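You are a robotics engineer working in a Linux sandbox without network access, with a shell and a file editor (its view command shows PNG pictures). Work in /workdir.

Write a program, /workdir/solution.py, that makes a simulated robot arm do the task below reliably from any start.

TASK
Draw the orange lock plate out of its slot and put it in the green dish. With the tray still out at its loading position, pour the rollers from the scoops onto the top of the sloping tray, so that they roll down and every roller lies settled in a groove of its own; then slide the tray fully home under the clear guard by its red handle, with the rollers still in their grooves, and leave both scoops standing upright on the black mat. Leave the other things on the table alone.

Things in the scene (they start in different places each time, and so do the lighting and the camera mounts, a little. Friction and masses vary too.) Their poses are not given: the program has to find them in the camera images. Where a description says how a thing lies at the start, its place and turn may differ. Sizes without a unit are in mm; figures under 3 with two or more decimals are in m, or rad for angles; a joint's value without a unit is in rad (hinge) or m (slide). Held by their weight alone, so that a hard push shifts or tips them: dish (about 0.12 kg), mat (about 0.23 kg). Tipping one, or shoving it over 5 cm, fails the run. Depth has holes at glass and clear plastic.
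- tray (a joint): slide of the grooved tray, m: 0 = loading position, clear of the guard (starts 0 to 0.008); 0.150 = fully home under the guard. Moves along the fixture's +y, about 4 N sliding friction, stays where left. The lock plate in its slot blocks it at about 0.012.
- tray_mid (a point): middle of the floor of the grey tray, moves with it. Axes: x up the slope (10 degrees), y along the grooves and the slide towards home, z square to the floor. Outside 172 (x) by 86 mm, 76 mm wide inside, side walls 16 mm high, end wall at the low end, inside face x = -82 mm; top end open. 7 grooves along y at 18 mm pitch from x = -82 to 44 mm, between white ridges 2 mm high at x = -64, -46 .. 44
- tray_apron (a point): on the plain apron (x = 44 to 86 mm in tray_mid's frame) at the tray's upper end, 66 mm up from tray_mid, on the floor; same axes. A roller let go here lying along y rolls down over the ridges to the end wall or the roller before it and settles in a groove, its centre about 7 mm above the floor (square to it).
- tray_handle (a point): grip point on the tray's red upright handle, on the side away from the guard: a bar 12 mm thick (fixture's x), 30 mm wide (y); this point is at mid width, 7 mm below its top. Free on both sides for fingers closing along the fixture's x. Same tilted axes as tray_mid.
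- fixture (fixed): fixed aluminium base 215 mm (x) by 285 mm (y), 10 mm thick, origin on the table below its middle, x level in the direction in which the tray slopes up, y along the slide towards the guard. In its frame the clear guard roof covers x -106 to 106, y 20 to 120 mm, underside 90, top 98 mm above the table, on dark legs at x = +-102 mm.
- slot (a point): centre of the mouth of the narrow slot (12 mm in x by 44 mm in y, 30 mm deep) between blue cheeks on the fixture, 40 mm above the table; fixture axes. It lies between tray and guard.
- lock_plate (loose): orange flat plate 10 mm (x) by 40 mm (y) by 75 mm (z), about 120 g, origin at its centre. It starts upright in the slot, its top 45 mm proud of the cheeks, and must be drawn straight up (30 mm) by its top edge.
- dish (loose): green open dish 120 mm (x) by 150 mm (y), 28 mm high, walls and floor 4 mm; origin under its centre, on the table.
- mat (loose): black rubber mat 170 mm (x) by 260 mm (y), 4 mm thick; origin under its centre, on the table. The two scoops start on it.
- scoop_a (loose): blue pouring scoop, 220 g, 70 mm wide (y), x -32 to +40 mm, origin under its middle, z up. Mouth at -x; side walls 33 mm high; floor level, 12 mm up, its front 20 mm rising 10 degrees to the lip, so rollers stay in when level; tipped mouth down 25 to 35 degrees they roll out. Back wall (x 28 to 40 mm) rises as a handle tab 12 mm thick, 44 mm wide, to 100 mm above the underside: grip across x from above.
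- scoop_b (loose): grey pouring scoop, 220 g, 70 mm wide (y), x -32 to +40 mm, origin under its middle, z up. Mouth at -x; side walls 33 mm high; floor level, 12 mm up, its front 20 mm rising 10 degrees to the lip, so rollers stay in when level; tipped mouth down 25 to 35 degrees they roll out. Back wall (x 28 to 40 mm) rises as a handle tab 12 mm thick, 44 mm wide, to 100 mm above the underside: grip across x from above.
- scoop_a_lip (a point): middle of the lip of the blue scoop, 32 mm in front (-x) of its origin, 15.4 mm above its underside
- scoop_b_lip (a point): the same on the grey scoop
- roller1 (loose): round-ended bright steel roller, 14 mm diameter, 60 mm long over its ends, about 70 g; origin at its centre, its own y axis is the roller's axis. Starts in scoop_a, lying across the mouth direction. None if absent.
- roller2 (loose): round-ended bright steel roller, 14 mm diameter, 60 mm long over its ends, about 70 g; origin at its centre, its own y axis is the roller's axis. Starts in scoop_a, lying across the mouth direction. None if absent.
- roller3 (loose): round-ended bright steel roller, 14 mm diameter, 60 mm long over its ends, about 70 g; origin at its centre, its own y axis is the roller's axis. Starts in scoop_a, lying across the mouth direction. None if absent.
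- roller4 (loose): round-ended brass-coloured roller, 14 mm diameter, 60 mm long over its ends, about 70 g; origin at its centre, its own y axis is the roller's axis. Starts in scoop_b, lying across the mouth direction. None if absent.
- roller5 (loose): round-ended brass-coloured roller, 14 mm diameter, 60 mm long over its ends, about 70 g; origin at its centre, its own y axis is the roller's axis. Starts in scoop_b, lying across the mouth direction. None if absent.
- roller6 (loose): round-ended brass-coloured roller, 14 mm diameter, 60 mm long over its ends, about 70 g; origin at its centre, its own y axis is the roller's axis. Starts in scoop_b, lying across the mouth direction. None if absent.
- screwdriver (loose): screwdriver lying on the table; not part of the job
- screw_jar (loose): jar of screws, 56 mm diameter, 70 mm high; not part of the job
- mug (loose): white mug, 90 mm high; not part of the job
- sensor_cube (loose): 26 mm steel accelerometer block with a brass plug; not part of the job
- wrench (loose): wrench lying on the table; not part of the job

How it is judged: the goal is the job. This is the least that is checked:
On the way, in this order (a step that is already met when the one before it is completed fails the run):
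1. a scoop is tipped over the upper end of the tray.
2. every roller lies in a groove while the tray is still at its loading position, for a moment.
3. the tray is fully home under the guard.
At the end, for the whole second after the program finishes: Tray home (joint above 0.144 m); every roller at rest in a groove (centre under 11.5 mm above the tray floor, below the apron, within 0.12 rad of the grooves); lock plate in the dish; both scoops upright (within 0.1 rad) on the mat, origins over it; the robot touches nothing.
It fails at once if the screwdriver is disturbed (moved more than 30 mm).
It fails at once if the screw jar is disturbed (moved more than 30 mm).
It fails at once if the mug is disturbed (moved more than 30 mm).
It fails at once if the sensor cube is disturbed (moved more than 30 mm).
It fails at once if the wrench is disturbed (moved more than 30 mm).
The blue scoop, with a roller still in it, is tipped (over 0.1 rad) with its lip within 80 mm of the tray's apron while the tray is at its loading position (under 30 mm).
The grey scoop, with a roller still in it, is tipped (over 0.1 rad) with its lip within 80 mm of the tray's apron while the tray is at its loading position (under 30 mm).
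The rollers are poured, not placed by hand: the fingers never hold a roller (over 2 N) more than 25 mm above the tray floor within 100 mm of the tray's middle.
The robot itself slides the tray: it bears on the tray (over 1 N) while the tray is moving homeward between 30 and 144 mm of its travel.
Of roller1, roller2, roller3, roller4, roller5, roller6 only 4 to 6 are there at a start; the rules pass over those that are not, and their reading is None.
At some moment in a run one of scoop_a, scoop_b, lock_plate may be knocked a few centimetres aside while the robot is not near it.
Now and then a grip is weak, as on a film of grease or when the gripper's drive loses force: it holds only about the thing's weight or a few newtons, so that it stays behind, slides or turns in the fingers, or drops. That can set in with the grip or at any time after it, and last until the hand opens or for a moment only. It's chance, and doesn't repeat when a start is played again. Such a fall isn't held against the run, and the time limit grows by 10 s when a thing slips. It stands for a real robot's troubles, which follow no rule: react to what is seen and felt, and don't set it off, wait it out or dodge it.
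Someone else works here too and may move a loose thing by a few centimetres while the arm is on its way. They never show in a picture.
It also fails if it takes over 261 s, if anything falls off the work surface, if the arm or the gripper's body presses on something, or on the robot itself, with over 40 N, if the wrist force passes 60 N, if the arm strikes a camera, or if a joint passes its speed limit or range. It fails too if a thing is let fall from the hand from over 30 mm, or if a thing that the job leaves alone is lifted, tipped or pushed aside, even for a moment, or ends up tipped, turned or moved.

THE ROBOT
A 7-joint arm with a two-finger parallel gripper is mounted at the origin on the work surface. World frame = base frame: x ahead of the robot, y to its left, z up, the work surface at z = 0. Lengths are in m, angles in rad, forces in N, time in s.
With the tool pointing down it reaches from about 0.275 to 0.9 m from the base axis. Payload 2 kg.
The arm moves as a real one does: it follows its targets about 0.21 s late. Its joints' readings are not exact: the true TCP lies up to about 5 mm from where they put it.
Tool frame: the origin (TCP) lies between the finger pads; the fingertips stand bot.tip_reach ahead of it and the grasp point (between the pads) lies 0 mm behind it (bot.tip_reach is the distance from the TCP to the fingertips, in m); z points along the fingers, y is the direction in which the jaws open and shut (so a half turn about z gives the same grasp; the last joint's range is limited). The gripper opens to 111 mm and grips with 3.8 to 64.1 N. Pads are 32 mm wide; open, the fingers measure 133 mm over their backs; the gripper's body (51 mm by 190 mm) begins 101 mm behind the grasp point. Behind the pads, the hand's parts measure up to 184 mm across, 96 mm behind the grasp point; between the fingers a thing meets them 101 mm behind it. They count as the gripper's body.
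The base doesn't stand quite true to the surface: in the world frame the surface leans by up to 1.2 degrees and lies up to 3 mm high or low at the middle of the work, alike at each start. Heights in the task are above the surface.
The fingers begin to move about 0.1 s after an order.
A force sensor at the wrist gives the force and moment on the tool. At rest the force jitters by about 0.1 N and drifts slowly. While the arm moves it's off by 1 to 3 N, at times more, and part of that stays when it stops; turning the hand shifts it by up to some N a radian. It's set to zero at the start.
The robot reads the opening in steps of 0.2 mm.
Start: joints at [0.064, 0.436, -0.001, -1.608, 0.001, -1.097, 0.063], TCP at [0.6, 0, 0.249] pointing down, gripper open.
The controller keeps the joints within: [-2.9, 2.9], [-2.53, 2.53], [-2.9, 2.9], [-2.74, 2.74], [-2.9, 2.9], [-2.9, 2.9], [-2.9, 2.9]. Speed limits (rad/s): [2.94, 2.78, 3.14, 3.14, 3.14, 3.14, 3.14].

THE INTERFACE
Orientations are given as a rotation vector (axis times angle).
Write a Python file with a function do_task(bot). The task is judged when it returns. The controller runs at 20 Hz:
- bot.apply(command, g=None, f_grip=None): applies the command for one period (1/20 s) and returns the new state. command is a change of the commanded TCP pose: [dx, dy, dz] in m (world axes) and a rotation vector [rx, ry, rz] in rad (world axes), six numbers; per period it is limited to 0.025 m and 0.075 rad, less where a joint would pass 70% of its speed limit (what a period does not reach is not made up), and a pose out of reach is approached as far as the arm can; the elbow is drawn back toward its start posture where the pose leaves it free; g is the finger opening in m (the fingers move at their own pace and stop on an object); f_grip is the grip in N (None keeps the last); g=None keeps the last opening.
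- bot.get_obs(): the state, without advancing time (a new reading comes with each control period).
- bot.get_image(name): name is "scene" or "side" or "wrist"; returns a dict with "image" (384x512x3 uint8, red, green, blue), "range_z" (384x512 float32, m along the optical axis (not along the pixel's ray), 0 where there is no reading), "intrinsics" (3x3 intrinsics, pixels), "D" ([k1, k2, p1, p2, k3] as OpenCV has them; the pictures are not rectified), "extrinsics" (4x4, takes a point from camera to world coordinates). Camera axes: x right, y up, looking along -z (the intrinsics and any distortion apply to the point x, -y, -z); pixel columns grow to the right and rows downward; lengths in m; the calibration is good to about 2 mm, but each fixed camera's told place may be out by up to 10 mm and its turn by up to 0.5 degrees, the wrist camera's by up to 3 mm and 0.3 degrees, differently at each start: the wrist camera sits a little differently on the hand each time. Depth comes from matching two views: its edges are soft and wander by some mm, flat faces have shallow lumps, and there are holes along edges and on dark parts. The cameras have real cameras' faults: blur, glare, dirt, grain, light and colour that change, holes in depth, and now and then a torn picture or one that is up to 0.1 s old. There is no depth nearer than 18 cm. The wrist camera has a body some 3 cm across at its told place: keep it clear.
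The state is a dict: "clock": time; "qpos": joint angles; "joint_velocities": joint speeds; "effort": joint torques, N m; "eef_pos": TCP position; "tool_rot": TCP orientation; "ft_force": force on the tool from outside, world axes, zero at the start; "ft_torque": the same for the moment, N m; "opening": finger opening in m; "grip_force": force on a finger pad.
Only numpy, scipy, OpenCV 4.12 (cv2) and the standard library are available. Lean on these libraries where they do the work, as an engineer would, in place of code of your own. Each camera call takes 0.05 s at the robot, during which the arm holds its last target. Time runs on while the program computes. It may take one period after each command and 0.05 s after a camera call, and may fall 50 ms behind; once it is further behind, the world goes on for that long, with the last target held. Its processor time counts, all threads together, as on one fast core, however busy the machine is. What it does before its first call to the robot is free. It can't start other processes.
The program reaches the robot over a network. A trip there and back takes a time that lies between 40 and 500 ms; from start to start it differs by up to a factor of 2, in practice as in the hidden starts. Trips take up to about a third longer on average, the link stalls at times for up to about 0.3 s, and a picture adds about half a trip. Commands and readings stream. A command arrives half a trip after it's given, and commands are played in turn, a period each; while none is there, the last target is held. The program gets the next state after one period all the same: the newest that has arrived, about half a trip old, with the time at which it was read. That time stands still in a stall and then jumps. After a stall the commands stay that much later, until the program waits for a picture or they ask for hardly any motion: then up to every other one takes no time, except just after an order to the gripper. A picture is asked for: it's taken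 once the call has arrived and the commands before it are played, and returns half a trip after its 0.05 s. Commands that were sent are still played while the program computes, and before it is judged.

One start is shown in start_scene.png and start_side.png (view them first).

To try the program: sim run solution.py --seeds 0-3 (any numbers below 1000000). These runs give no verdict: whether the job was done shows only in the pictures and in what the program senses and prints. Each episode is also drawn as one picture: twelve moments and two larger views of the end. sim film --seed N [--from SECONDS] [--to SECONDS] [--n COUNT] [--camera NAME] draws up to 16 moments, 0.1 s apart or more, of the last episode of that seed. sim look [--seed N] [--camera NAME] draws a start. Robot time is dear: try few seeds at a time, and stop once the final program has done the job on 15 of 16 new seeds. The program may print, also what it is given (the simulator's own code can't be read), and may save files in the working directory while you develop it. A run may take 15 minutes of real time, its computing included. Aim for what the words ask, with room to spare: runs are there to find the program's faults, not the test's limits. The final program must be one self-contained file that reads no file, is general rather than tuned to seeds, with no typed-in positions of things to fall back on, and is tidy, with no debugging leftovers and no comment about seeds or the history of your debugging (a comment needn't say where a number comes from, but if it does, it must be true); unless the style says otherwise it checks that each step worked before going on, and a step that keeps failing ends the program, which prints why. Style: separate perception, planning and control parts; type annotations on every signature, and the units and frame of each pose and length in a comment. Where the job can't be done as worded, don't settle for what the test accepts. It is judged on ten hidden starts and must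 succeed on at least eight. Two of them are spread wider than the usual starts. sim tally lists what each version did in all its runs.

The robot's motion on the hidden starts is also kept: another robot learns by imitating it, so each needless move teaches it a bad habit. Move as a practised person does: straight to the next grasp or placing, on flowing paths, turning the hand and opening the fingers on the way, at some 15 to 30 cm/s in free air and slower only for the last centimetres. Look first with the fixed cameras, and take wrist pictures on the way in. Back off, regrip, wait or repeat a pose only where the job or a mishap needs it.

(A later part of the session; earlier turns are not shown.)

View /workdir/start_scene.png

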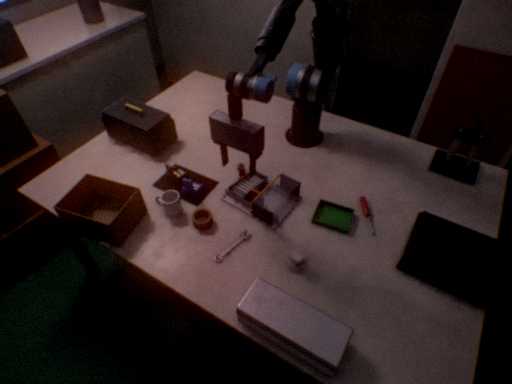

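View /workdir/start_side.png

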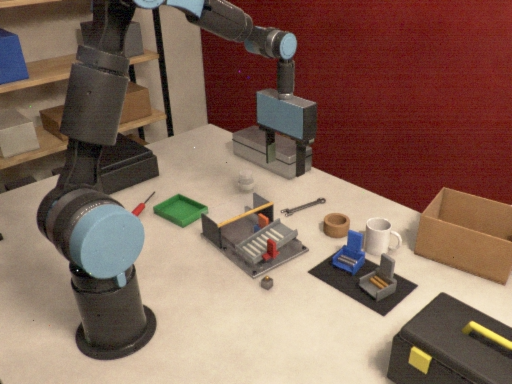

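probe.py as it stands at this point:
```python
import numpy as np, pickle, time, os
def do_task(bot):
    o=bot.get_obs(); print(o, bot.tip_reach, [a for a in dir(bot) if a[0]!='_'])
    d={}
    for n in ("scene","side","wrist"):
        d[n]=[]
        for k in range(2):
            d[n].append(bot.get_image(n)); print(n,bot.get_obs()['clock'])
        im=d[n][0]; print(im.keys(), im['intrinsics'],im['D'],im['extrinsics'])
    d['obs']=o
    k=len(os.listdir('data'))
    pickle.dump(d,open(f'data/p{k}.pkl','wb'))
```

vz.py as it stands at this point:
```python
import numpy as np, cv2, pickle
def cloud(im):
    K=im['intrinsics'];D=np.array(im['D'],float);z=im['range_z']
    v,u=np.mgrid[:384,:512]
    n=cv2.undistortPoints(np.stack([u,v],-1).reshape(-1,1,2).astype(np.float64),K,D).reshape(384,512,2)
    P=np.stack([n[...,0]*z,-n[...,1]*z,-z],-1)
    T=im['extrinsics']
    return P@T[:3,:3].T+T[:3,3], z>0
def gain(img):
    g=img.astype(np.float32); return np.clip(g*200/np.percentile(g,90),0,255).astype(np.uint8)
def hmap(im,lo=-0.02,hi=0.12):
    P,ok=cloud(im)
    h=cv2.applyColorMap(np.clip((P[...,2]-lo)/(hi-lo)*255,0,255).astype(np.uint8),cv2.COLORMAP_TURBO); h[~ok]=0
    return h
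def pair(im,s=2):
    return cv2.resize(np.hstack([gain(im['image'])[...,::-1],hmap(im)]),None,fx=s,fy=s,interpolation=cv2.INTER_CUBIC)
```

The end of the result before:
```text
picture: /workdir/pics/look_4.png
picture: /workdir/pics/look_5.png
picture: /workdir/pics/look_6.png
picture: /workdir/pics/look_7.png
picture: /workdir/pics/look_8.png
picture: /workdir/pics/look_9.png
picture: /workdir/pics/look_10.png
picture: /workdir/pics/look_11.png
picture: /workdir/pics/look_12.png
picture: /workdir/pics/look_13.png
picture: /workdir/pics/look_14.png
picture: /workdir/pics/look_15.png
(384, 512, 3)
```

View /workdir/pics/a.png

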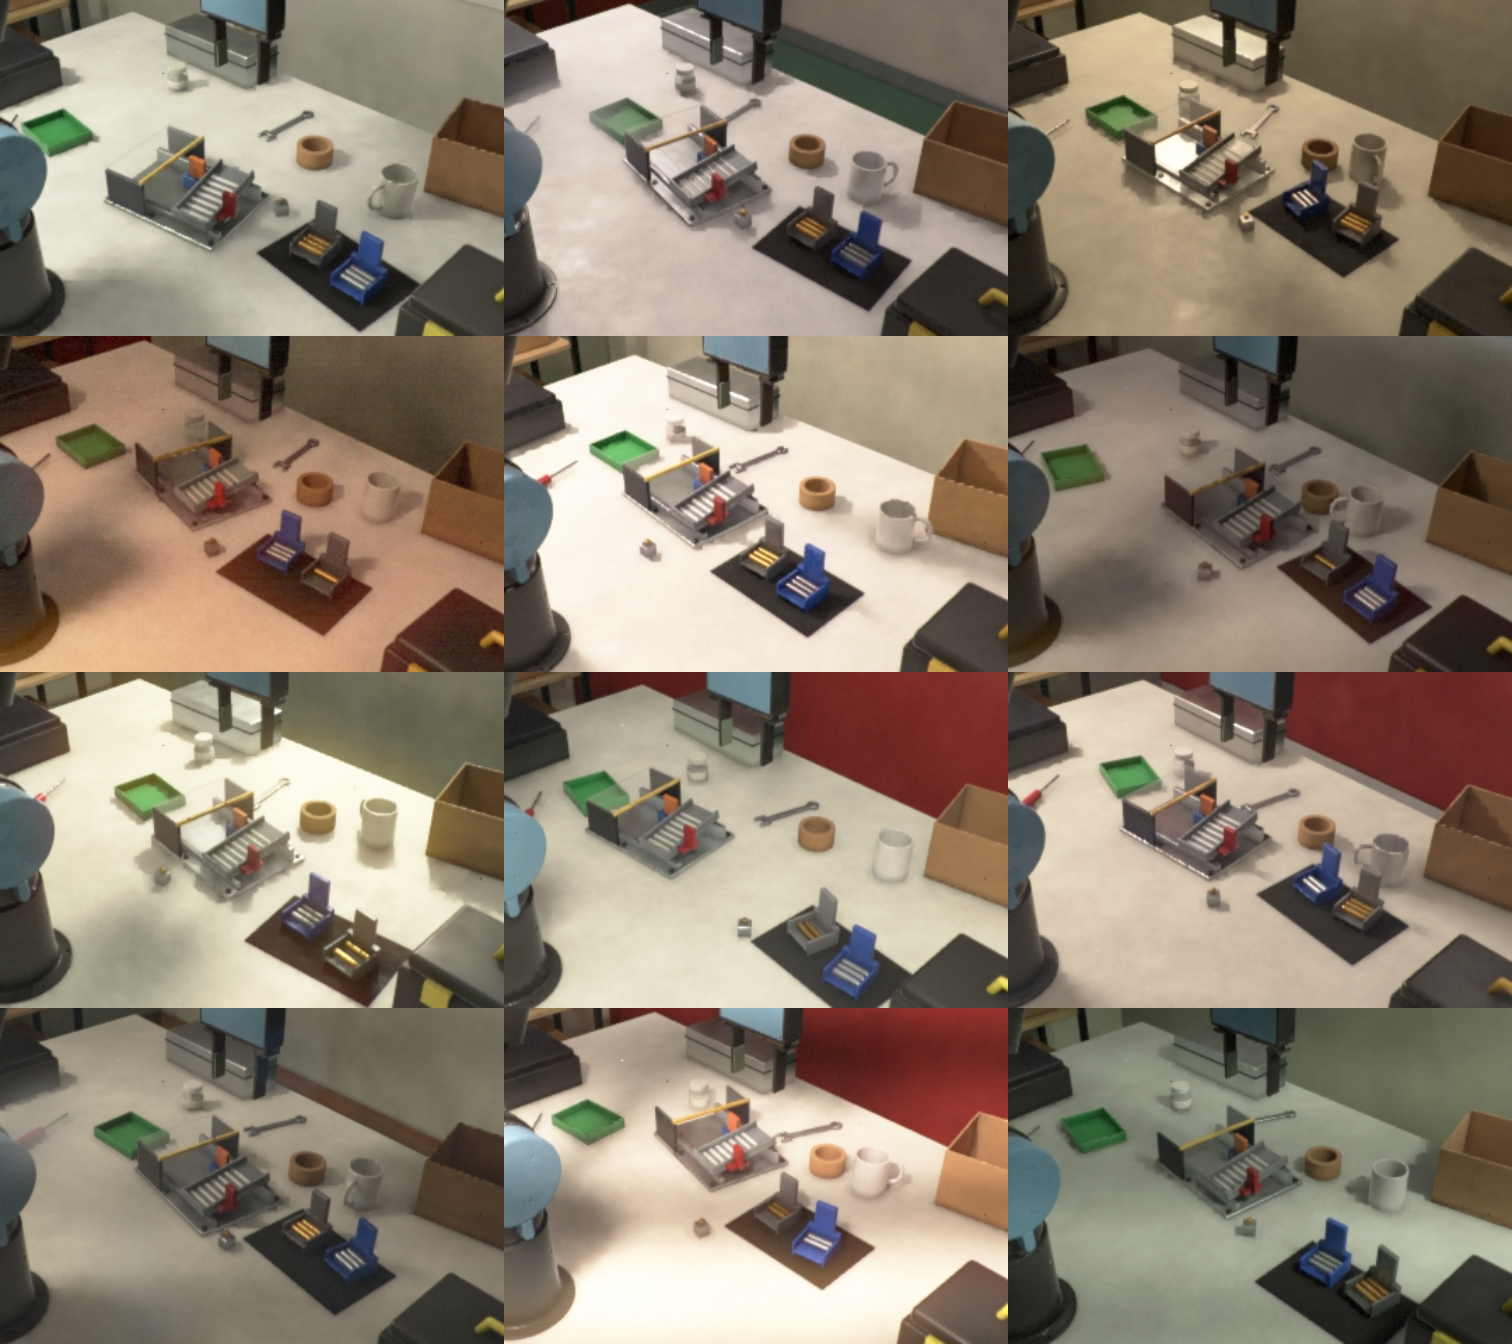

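```bash
cd /workdir; rm data/*; cat > probe.py <<'E'
import numpy as np, pickle, time, os
from scipy.spatial.transform import Rotation as R
def do_task(bot):
    o=bot.get_obs()
    d={'shots':[],'log':[]}
    for n in ("scene","side"):
        d[n]=bot.get_image(n)
    p=o['eef_pos'].copy(); r=R.from_rotvec(o['tool_rot'])
    def go(p1,yaw,T,g=None):
        nonlocal p,r
        r1=R.from_euler('z',yaw)*R.from_rotvec([np.pi,0,0]); dr=(r1*r.inv()).as_rotvec(); dp=np.array(p1)-p
        n=int(T*20); s=np.linspace(0,1,n+1); s=3*s**2-2*s**3
        for k in range(n):
            o=bot.apply(np.r_[dp,dr]*(s[k+1]-s[k]),g); d['log'].append((p+dp*s[k+1],o))
        p=np.array(p1); r=r1
        for k in range(6):
            o=bot.apply(np.zeros(6),g); d['log'].append((p,o))
        im=bot.get_image('wrist'); d['shots'].append((im,bot.get_obs()))
    go([.57,0.0,.28],-np.pi/2,1.8,0.04)
    go([.57,-0.03,.17],-np.pi/2,.9)
    go([.48,-0.33,.2],-np.pi/2,1.6,0.0)
    go([.48,0.33,.2],-np.pi/2,2.6,0.1)
    k=len(os.listdir('data'))
    pickle.dump(d,open(f'data/p{os.getpid()}_{int(time.time())%10000}.pkl','wb'))
E
sim run probe.py --seeds 1-4; ls data; python3 -c "
from vz import *
import glob,os
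for i,f in enumerate(sorted(glob.glob('data/*'),key=os.path.getmtime)): os.rename(f,f'data/p{i}.pkl')
for i in range(4):
  d=pickle.load(open(f'data/p{i}.pkl','rb'))
  s=[pair(x[0],1) for x in d['shots']]
  cv2.imwrite(f'pics/a{i}.png',np.vstack([np.hstack(s[:2]),np.hstack(s[2:])]))
cv2.imwrite('pics/a.png',np.vstack([cv2.imread(f'pics/a{i}.png') for i in (0,1)]))
cv2.imwrite('pics/b.png',np.vstack([cv2.imread(f'pics/a{i}.png') for i in (2,3)]))
"
```

View /workdir/pics/a.png

View /workdir/pics/b.png

```text
seed 1: ran (10.65 s, 0.07 s of it while the program computed)
  peaks (forces smoothed over 0.04 s; joint_speed as a share of its limit): {'wrist_N': 0.81, 'joint_speed': 0.38}
seed 2: ran (10.59 s, 0.08 s of it while the program computed)
  peaks (forces smoothed over 0.04 s; joint_speed as a share of its limit): {'wrist_N': 1.17, 'joint_speed': 0.38}; upsets: ['dish was moved 19 mm at 8.6 s']
seed 3: ran (10.58 s, 0.07 s of it while the program computed)
  peaks (forces smoothed over 0.04 s; joint_speed as a share of its limit): {'wrist_N': 0.81, 'joint_speed': 0.38}; upsets: ['dish was moved 25 mm at 8.1 s']
seed 4: ran (10.62 s)
  peaks (forces smoothed over 0.04 s; joint_speed as a share of its limit): {'wrist_N': 0.81, 'joint_speed': 0.38}
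seed 1 drawn, picture: /workdir/pics/film_5_1.png
seed 2 drawn, picture: /workdir/pics/film_5_2.png
seed 3 drawn, picture: /workdir/pics/film_5_3.png
seed 4 drawn, picture: /workdir/pics/film_5_4.png
4 run
p2067_6734.pkl
p2068_6735.pkl
p2069_6734.pkl
p2071_6735.pkl
```

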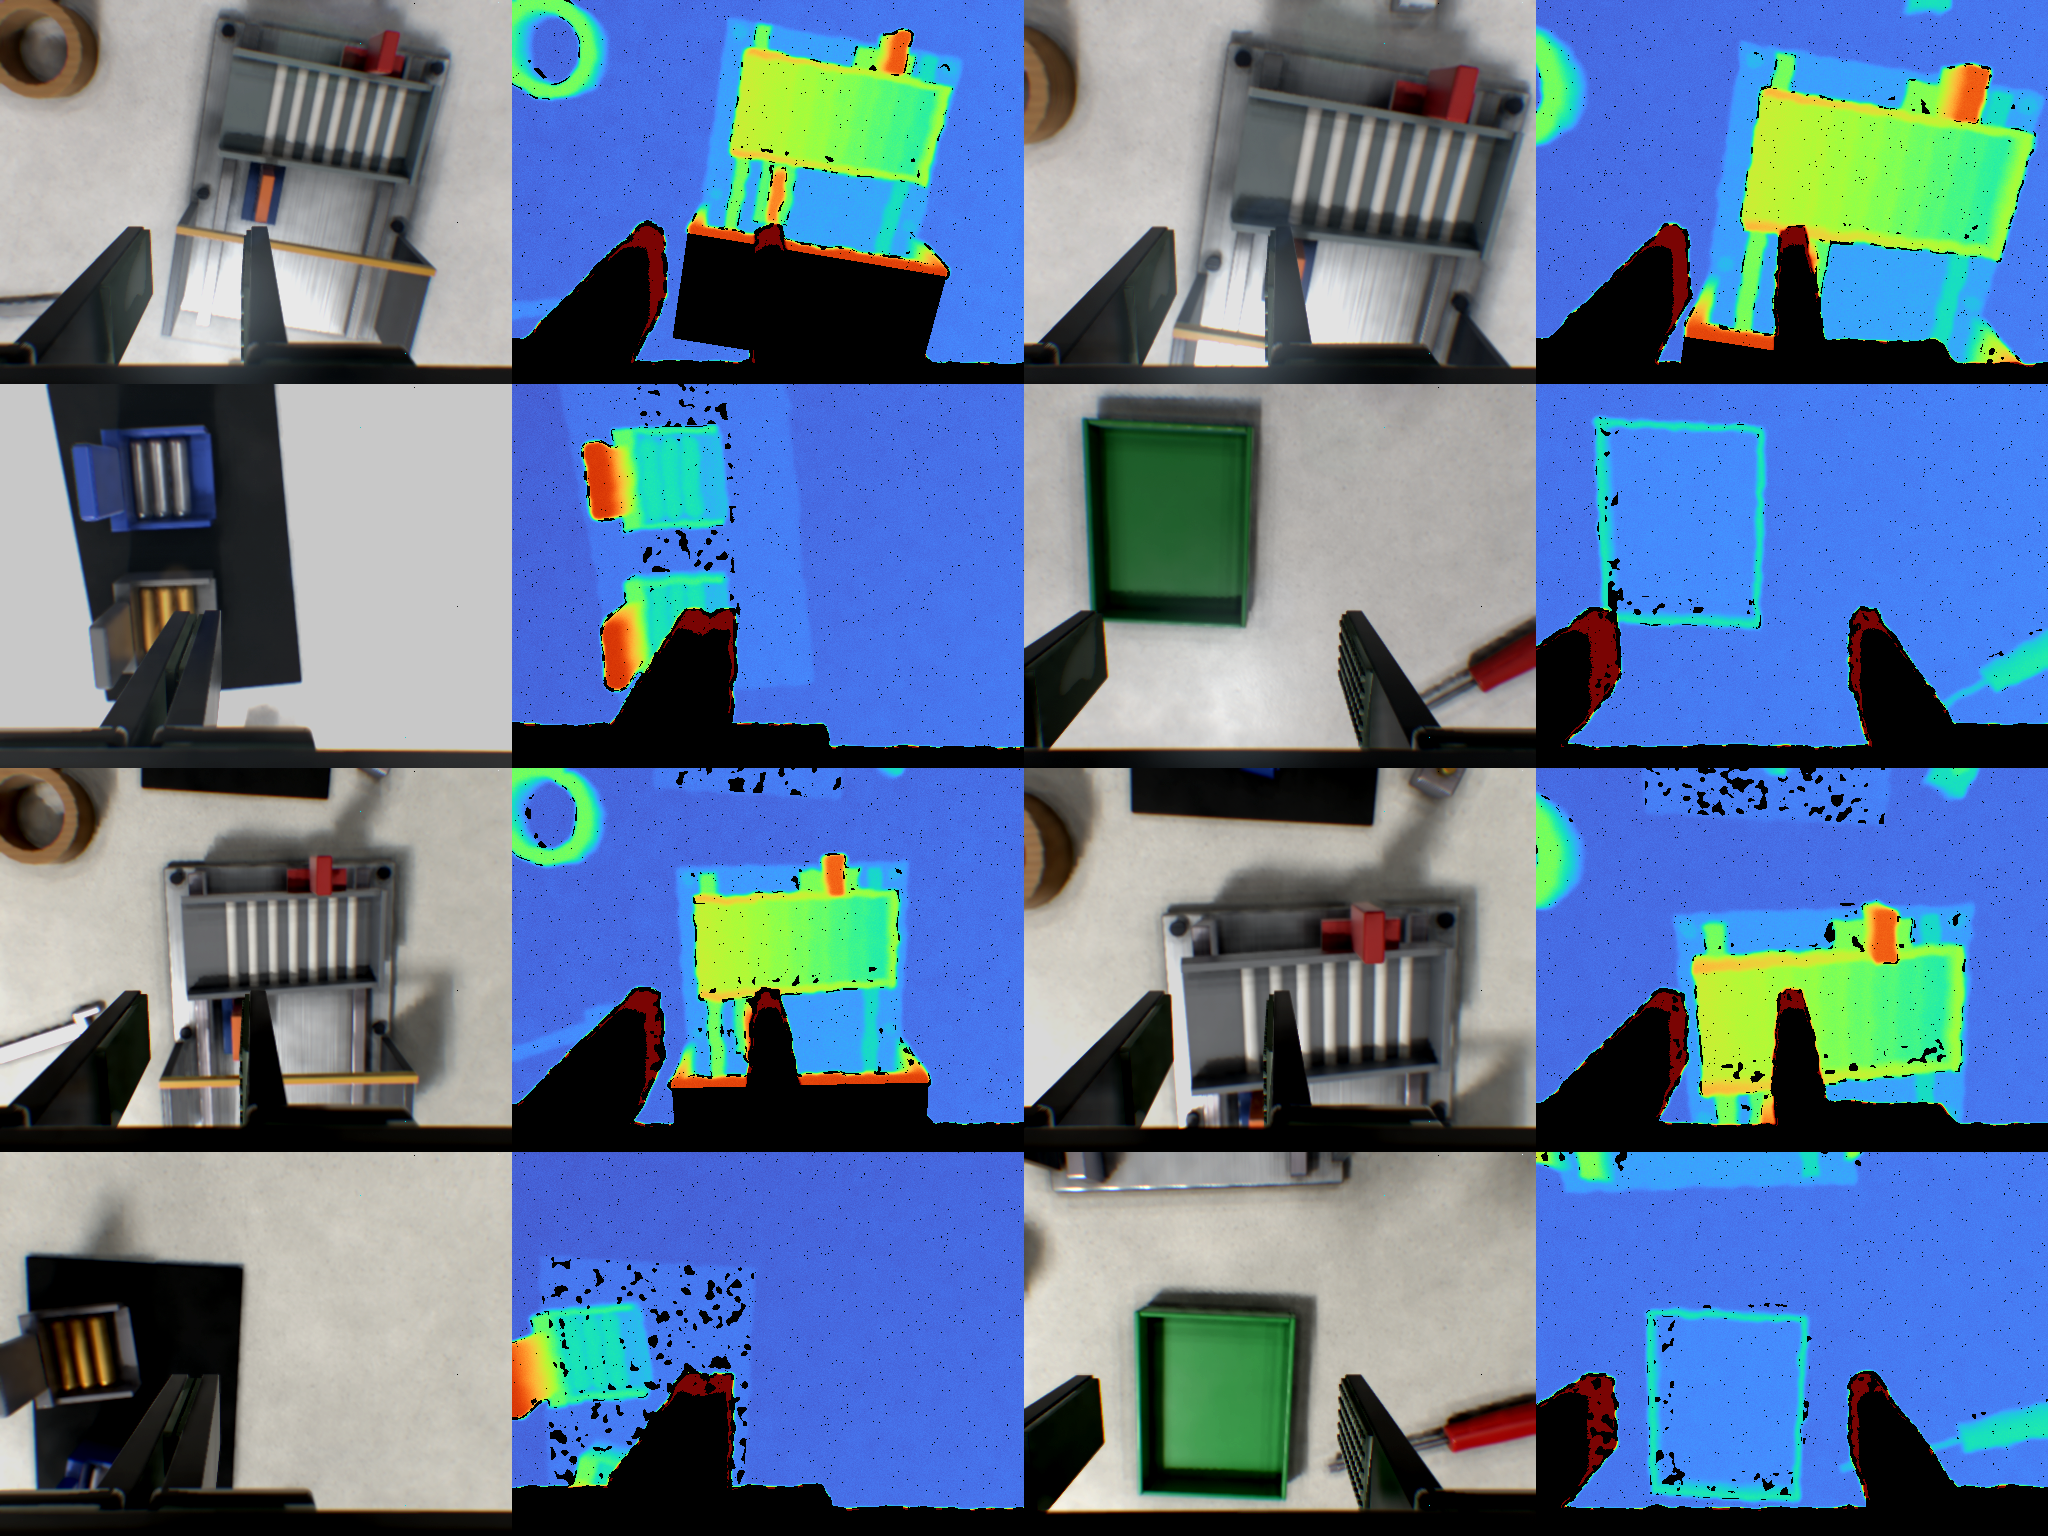

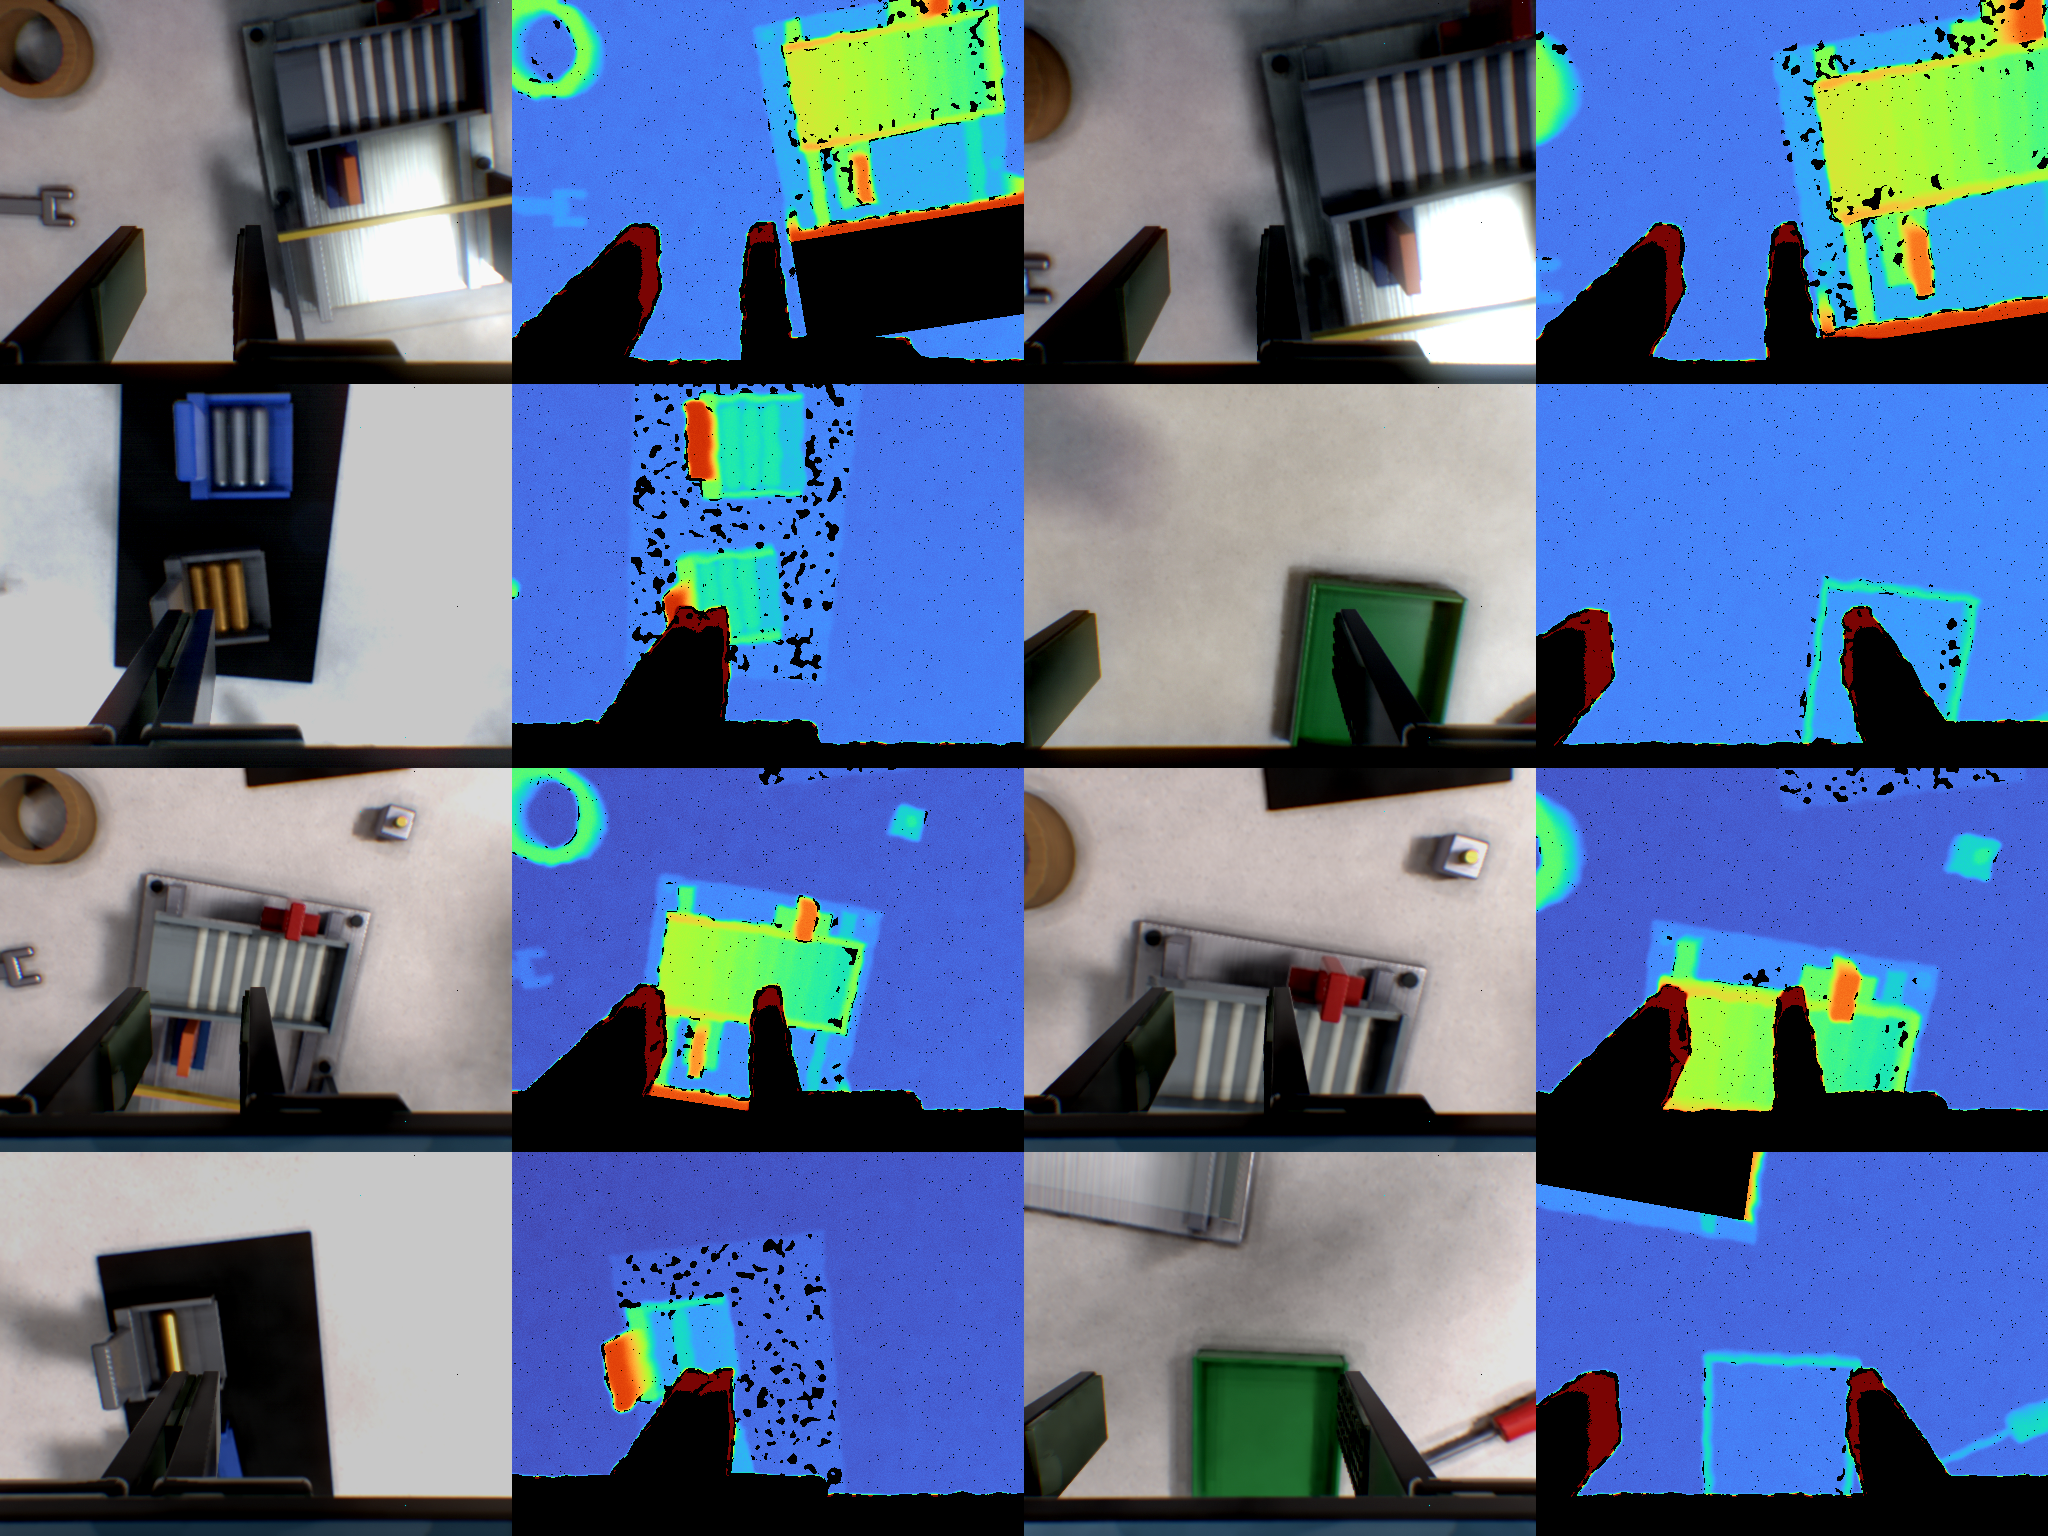

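```bash
cd /workdir; cat >> vz.py <<'E'
def plane(P,ok,tol=(0.03,0.012,0.006,0.003)):
    Q=P[ok]; Q=Q[(Q[:,0]>0.15)&(Q[:,0]<0.9)&(abs(Q[:,1])<0.6)&(abs(Q[:,2])<0.05)]
    A=np.c_[Q[:,0]-.55,Q[:,1],np.ones(len(Q))]; c=np.array([0,0,np.percentile(Q[:,2],30)])
    for t in tol+(tol[-1],)*3:
        m=abs(A@c-Q[:,2])<t; c=np.linalg.lstsq(A[m],Q[m,2],rcond=None)[0]
    return c,np.std((A@c-Q[:,2])[m])
E
python3 -c "
from vz import *
from scipy.spatial.transform import Rotation as R
np.set_printoptions(precision=4,suppress=True)
for i in range(4):
  d=pickle.load(open(f'data/p{i}.pkl','rb'))
  for n in ('scene','side'): print(n,plane(*cloud(d[n]),(.03,.015,.01)))
  for im,o in d['shots']:
    T=np.eye(4);T[:3,:3]=R.from_rotvec(o['tool_rot']).as_matrix();T[:3,3]=o['eef_pos']
    X=np.linalg.inv(T)@im['extrinsics']
    print('  w',plane(*cloud(im)),o['eef_pos'],X[:3,3],R.from_matrix(X[:3,:3]).as_rotvec(),o['ft_force'],o['opening'])
for p,o in d['log'][:70]: print(round(o['clock'],3),p,o['eef_pos'],o['ft_force'],o['opening'],o['grip_force'])
"
```

```text
scene (array([-0.004 ,  0.0122, -0.0109]), np.float64(0.0037428842292923747))
side (array([0.0066, 0.01  , 0.0106]), np.float64(0.0036981118340910038))
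  w (array([-0.0093,  0.0046, -0.0003]), np.float64(0.0009464773381586396)) [0.5706 0.0003 0.2806] [ 0.0714  0.0243 -0.1852] [2.1027 2.0971 0.241 ] [-1.6845 -0.5904 -0.2934] 0.040075
  w (array([-0.0097,  0.0048, -0.0004]), np.float64(0.0008402092940628516)) [ 0.5706 -0.0296  0.171 ] [ 0.0716  0.0248 -0.1858] [2.099  2.1004 0.2412] [-1.1795 -1.0675 -0.0897] 0.040075
  w (array([-0.0074,  0.0035, -0.0011]), np.float64(0.0012232340289050454)) [ 0.4811 -0.3284  0.2004] [ 0.0714  0.025  -0.1854] [2.0985 2.1017 0.2414] [-1.4051 -0.3149 -0.1416] 0.000525
  w (array([-0.0085,  0.0025, -0.0001]), np.float64(0.0009440498599684168)) [0.4808 0.3288 0.2011] [ 0.0716  0.0249 -0.185 ] [2.1009 2.0982 0.2404] [-1.7304 -1.0814 -0.2147] 0.099925
scene (array([-0.0012,  0.0022, -0.002 ]), np.float64(0.0036834852188450777))
side (array([-0.0009, -0.0017, -0.0037]), np.float64(0.003611831405857379))
  w (array([-0.0047,  0.0055, -0.0017]), np.float64(0.0009695413556497873)) [0.5706 0.0003 0.2806] [ 0.0714  0.0243 -0.1851] [2.1031 2.0967 0.2409] [ 0.1994 -1.4856 -0.8619] 0.040075
  w (array([-0.0047,  0.0041, -0.0011]), np.float64(0.0009035206693487868)) [ 0.5706 -0.0296  0.1709] [ 0.0716  0.0248 -0.1858] [2.099  2.1005 0.2412] [ 0.151  -1.6033 -0.3518] 0.040075
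  w (array([-0.003 ,  0.0091,  0.    ]), np.float64(0.0009879030752636853)) [ 0.4811 -0.3285  0.2004] [ 0.0714  0.0251 -0.1854] [2.098  2.1024 0.2415] [ 0.0627 -1.3242 -0.3684] 0.000525
  w (array([-0.0042,  0.0065, -0.0018]), np.float64(0.0010107089403013744)) [0.4808 0.3288 0.2011] [ 0.0716  0.0249 -0.185 ] [2.1011 2.0981 0.2404] [-0.3029 -1.7947 -0.304 ] 0.099925
scene (array([-0.0025,  0.0091, -0.001 ]), np.float64(0.0035466542510794816))
side (array([-0.0072,  0.0044, -0.0048]), np.float64(0.003637954864338517))
  w (array([-0.0062,  0.0054,  0.0019]), np.float64(0.0009538554577289843)) [0.5706 0.0003 0.2806] [ 0.0714  0.0242 -0.1851] [2.1033 2.0965 0.2409] [-5.0399  0.7572 -0.1067] 0.040075
  w (array([-0.0357,  0.0162,  0.005 ]), np.float64(0.0016216308096109336)) [ 0.5706 -0.0296  0.1709] [ 0.0716  0.0248 -0.1859] [2.0989 2.1006 0.2413] [-4.8649  1.1888 -0.2086] 0.040075
  w (array([-0.0057,  0.0069,  0.0019]), np.float64(0.0010124761389065766)) [ 0.4811 -0.3285  0.2004] [ 0.0714  0.0251 -0.1854] [2.098  2.1024 0.2415] [-5.2726  1.1548  0.1037] 0.000525
  w (array([-0.0061,  0.0044,  0.0014]), np.float64(0.000836225716779843)) [0.4808 0.3288 0.2011] [ 0.0716  0.0249 -0.185 ] [2.1011 2.0981 0.2404] [-4.982   0.909   0.0179] 0.099925
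scene (array([-0.0076,  0.006 ,  0.0091]), np.float64(0.0037477531067248624))
side (array([-0.0078,  0.011 ,  0.0014]), np.float64(0.003665802693264082))
  w (array([-0.006 ,  0.0058, -0.0049]), np.float64(0.0009460476991757391)) [0.5706 0.0004 0.2806] [ 0.0714  0.0243 -0.1852] [2.1029 2.0969 0.2409] [0.8727 3.9817 0.0548] 0.040075
  w (array([-0.0064,  0.005 , -0.0043]), np.float64(0.0008480631165467922)) [ 0.5706 -0.0296  0.1711] [ 0.0716  0.0247 -0.1857] [2.0992 2.1003 0.2412] [ 0.8456  3.802  -0.1875] 0.040075
  w (array([-0.006 ,  0.0085, -0.0038]), np.float64(0.0009525768987896721)) [ 0.4811 -0.3285  0.2004] [ 0.0714  0.0251 -0.1854] [2.0981 2.1023 0.2415] [ 1.2342  4.1894 -0.0882] 0.000525
  w (array([-0.006 ,  0.007 , -0.0054]), np.float64(0.0009839146653924417)) [0.4808 0.3287 0.2011] [ 0.0716  0.0249 -0.185 ] [2.1008 2.0984 0.2405] [1.0927 3.5712 0.2975] 0.099925
0.342 [0.5995 0.0001 0.2488] [0.5995 0.0001 0.2488] [ 0.0925 -0.0781 -0.0408] 0.111125 0.0
0.408 [0.5993 0.0001 0.249 ] [0.5995 0.0001 0.2488] [0.0533 0.0761 0.0629] 0.111125 0.0
0.458 [0.5989 0.0001 0.2494] [0.5995 0.0001 0.2488] [-0.0663 -0.0655 -0.1802] 0.111125 0.0
0.5 [0.5985 0.0001 0.2498] [0.5995 0.0001 0.2488] [0.0224 0.0203 0.0712] 0.11007499999999999 0.0
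0.558 [0.598  0.0001 0.2504] [0.5995 0.0001 0.2488] [-0.1289  0.1588 -0.2372] 0.0994 0.0
0.583 [0.5973 0.0001 0.2511] [0.5995 0.0001 0.2488] [-0.119   0.2292 -0.1518] 0.093275 0.0
0.65 [0.5966 0.0001 0.2518] [ 0.5993 -0.0001  0.2489] [ 0.1485  0.2192 -0.0162] 0.075075 0.0
0.7 [0.5958 0.0001 0.2527] [ 0.5992 -0.0002  0.2491] [-0.0959  0.4009 -0.1986] 0.0609 0.0
0.758 [0.5949 0.0001 0.2536] [ 0.5989 -0.0004  0.2495] [-0.3443  0.5397 -0.4294] 0.046725 0.0
0.792 [0.594  0.0001 0.2547] [ 0.5986 -0.0004  0.2498] [0.5883 0.1749 0.3632] 0.0434 0.0
0.858 [0.5929 0.0001 0.2557] [ 0.5979 -0.0004  0.2504] [ 0.5658  1.0387 -0.1332] 0.040775 0.0
0.908 [0.5919 0.0001 0.2569] [ 0.5973 -0.0004  0.251 ] [ 0.9042  1.3409 -0.3995] 0.04025 0.0
0.95 [0.5908 0.0001 0.258 ] [ 0.5967 -0.0003  0.2517] [ 0.5344  0.5808 -1.1296] 0.040075 0.0
1.0 [0.5896 0.0001 0.2593] [ 0.5959 -0.0003  0.2525] [ 0.1746  0.6135 -0.9696] 0.040075 0.0
1.05 [0.5884 0.0001 0.2605] [ 0.595  -0.0003  0.2534] [0.4542 1.7709 0.5395] 0.040075 0.0
1.1 [0.5872 0.0001 0.2618] [ 0.5941 -0.0003  0.2544] [0.5473 1.1972 0.7514] 0.040075 0.0
1.158 [0.586  0.     0.2631] [ 0.5929 -0.0003  0.2557] [-0.5092  1.8406  0.9152] 0.040075 0.0
1.208 [0.5848 0.     0.2644] [ 0.5919 -0.0003  0.2568] [-0.367   0.8502 -0.3845] 0.040075 0.0
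1.25 [0.5835 0.     0.2657] [ 0.591  -0.0003  0.2578] [ 0.3477  1.467  -0.2501] 0.040075 0.0
1.275 [0.5823 0.     0.267 ] [ 0.5904 -0.0003  0.2584] [ 0.0353  1.6098 -0.1664] 0.040075 0.0
1.35 [0.5811 0.     0.2682] [ 0.5887 -0.0002  0.2602] [ 0.5182  1.6796 -0.4575] 0.040075 0.0
1.408 [0.5799 0.     0.2695] [ 0.5873 -0.0002  0.2617] [ 0.8593  1.4608 -0.7535] 0.040075 0.0
1.45 [0.5788 0.     0.2707] [ 0.5863 -0.0002  0.2627] [ 1.0446  2.0555 -0.6928] 0.040075 0.0
1.492 [0.5777 0.     0.2719] [ 0.5855 -0.0002  0.2636] [ 0.5228  2.0845 -2.0699] 0.040075 0.0
1.55 [0.5766 0.     0.273 ] [ 0.5844 -0.0001  0.2648] [-0.2586  1.6955 -0.7933] 0.040075 0.0
1.608 [0.5756 0.     0.2741] [0.5832 0.     0.2661] [-0.3738  1.3455  0.0189] 0.040075 0.0
1.658 [0.5746 0.     0.2751] [ 0.5821 -0.0001  0.2672] [-0.2304  2.442   0.115 ] 0.040075 0.0
1.708 [0.5737 0.     0.2761] [ 0.581  -0.0002  0.2684] [-0.3208  2.4553 -0.518 ] 0.040075 0.0
1.758 [0.5729 0.     0.2769] [ 0.5799 -0.0002  0.2696] [ 1.1246  1.8281 -0.9049] 0.040075 0.0
1.8 [0.5722 0.     0.2777] [ 0.579  -0.0002  0.2705] [ 0.8087  2.6278 -0.2607] 0.040075 0.0
1.85 [0.5716 0.     0.2784] [ 0.5779 -0.0002  0.2717] [ 1.0441  3.811  -0.2401] 0.040075 0.0
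1.908 [0.571  0.     0.2789] [ 0.5767 -0.0002  0.273 ] [ 1.0599  3.2086 -0.1522] 0.040075 0.0
1.95 [0.5706 0.     0.2794] [ 0.5759 -0.0001  0.2739] [-0.0394  3.2205  0.9104] 0.040075 0.0
2.0 [0.5703 0.     0.2797] [ 0.575  -0.0001  0.2749] [0.7547 2.9694 0.7696] 0.040075 0.0
2.05 [0.5701 0.     0.2799] [ 0.5741 -0.0001  0.2758] [0.4935 4.0119 0.4803] 0.040075 0.0
2.1 [0.57 0.   0.28] [ 0.5733 -0.      0.2766] [0.2831 3.1806 0.5508] 0.040075 0.0
2.158 [0.57 0.   0.28] [ 0.5725 -0.      0.2775] [-0.0912  3.8945  0.3785] 0.040075 0.0
2.192 [0.57 0.   0.28] [ 0.5721 -0.      0.2779] [0.6688 3.5689 0.34  ] 0.040075 0.0
2.25 [0.57 0.   0.28] [0.5717 0.     0.2787] [ 0.526   3.5837 -0.1748] 0.040075 0.0
2.308 [0.57 0.   0.28] [0.5714 0.0001 0.2793] [ 0.5744  4.8106 -0.2432] 0.040075 0.0
2.35 [0.57 0.   0.28] [0.5714 0.0001 0.2798] [ 1.428   3.7611 -0.1272] 0.040075 0.0
2.408 [0.57 0.   0.28] [0.5713 0.0002 0.2803] [ 0.8369  3.7816 -0.1195] 0.040075 0.0
2.667 [ 0.57   -0.0003  0.279 ] [0.5705 0.0002 0.2807] [0.8954 3.8871 0.1082] 0.040075 0.0
2.717 [ 0.57   -0.001   0.2762] [ 0.5705 -0.      0.2808] [0.6971 4.1407 0.0519] 0.040075 0.0
2.775 [ 0.57   -0.0022  0.2719] [ 0.5704 -0.0002  0.2808] [0.6551 4.1034 0.1119] 0.040075 0.0
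2.817 [ 0.57   -0.0038  0.2661] [ 0.5703 -0.0004  0.2808] [0.9631 4.0534 0.2643] 0.040075 0.0
2.875 [ 0.57   -0.0057  0.2593] [ 0.5702 -0.0005  0.2802] [0.738  4.045  0.1558] 0.040075 0.0
2.925 [ 0.57   -0.0078  0.2515] [ 0.5705 -0.0006  0.2792] [1.1171 4.6936 1.0176] 0.040075 0.0
2.967 [ 0.57   -0.0101  0.243 ] [ 0.5707 -0.0008  0.2777] [0.7588 5.4302 0.7022] 0.040075 0.0
3.0 [ 0.57   -0.0125  0.2341] [ 0.5708 -0.0013  0.276 ] [0.8769 4.5699 0.362 ] 0.040075 0.0
3.075 [ 0.57  -0.015  0.225] [ 0.571  -0.003   0.2697] [0.9207 4.1875 0.4585] 0.040075 0.0
3.117 [ 0.57   -0.0175  0.2159] [ 0.5709 -0.0044  0.2647] [0.6476 4.5918 1.435 ] 0.040075 0.0
3.167 [ 0.57   -0.0199  0.207 ] [ 0.5709 -0.0065  0.2577] [1.6584 3.521  1.6192] 0.040075 0.0
3.217 [ 0.57   -0.0222  0.1985] [ 0.5708 -0.0089  0.2498] [1.8781 4.6369 1.0675] 0.040075 0.0
3.275 [ 0.57   -0.0243  0.1907] [ 0.5706 -0.0118  0.2399] [2.3755 3.7465 0.5335] 0.040075 0.0
3.325 [ 0.57   -0.0262  0.1839] [ 0.5705 -0.0143  0.2312] [2.2843 3.1839 1.1758] 0.040075 0.0
3.367 [ 0.57   -0.0278  0.1781] [ 0.5705 -0.0163  0.2239] [2.0912 4.7069 0.9663] 0.040075 0.0
3.417 [ 0.57   -0.029   0.1738] [ 0.5704 -0.0187  0.2152] [ 2.296   3.2792 -0.0687] 0.040075 0.0
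3.467 [ 0.57   -0.0297  0.171 ] [ 0.5702 -0.021   0.2067] [ 1.6508  3.4463 -1.0035] 0.040075 0.0
3.5 [ 0.57 -0.03  0.17] [ 0.5701 -0.0225  0.2013] [ 0.8241  4.2763 -0.1109] 0.040075 0.0
3.575 [ 0.57 -0.03  0.17] [ 0.5699 -0.0256  0.1903] [1.7949 3.8792 0.4201] 0.040075 0.0
3.625 [ 0.57 -0.03  0.17] [ 0.5697 -0.0272  0.1841] [ 0.7779  4.5708 -0.5598] 0.040075 0.0
3.675 [ 0.57 -0.03  0.17] [ 0.5697 -0.0284  0.1792] [ 0.18    3.6953 -1.2841] 0.040075 0.0
3.717 [ 0.57 -0.03  0.17] [ 0.5697 -0.0291  0.1762] [1.4108 3.6881 0.2381] 0.040075 0.0
3.775 [ 0.57 -0.03  0.17] [ 0.5698 -0.0295  0.1736] [ 0.8141  4.0307 -0.0688] 0.040075 0.0
3.817 [ 0.57 -0.03  0.17] [ 0.57   -0.0295  0.1726] [0.7046 4.0986 0.0715] 0.040075 0.0
3.967 [ 0.5697 -0.0309  0.1701] [ 0.5706 -0.0296  0.1711] [ 0.8456  3.802  -0.1875] 0.040075 0.0
3.967 [ 0.569  -0.0334  0.1703] [ 0.5706 -0.0296  0.1711] [ 0.8456  3.802  -0.1875] 0.040075 0.0
3.967 [ 0.5678 -0.0374  0.1707] [ 0.5706 -0.0296  0.1711] [ 0.8456  3.802  -0.1875] 0.040075 0.0
4.2 [ 0.5661 -0.0429  0.1713] [ 0.5706 -0.0298  0.1708] [0.9174 3.8407 0.16  ] 0.040075 0.0
```

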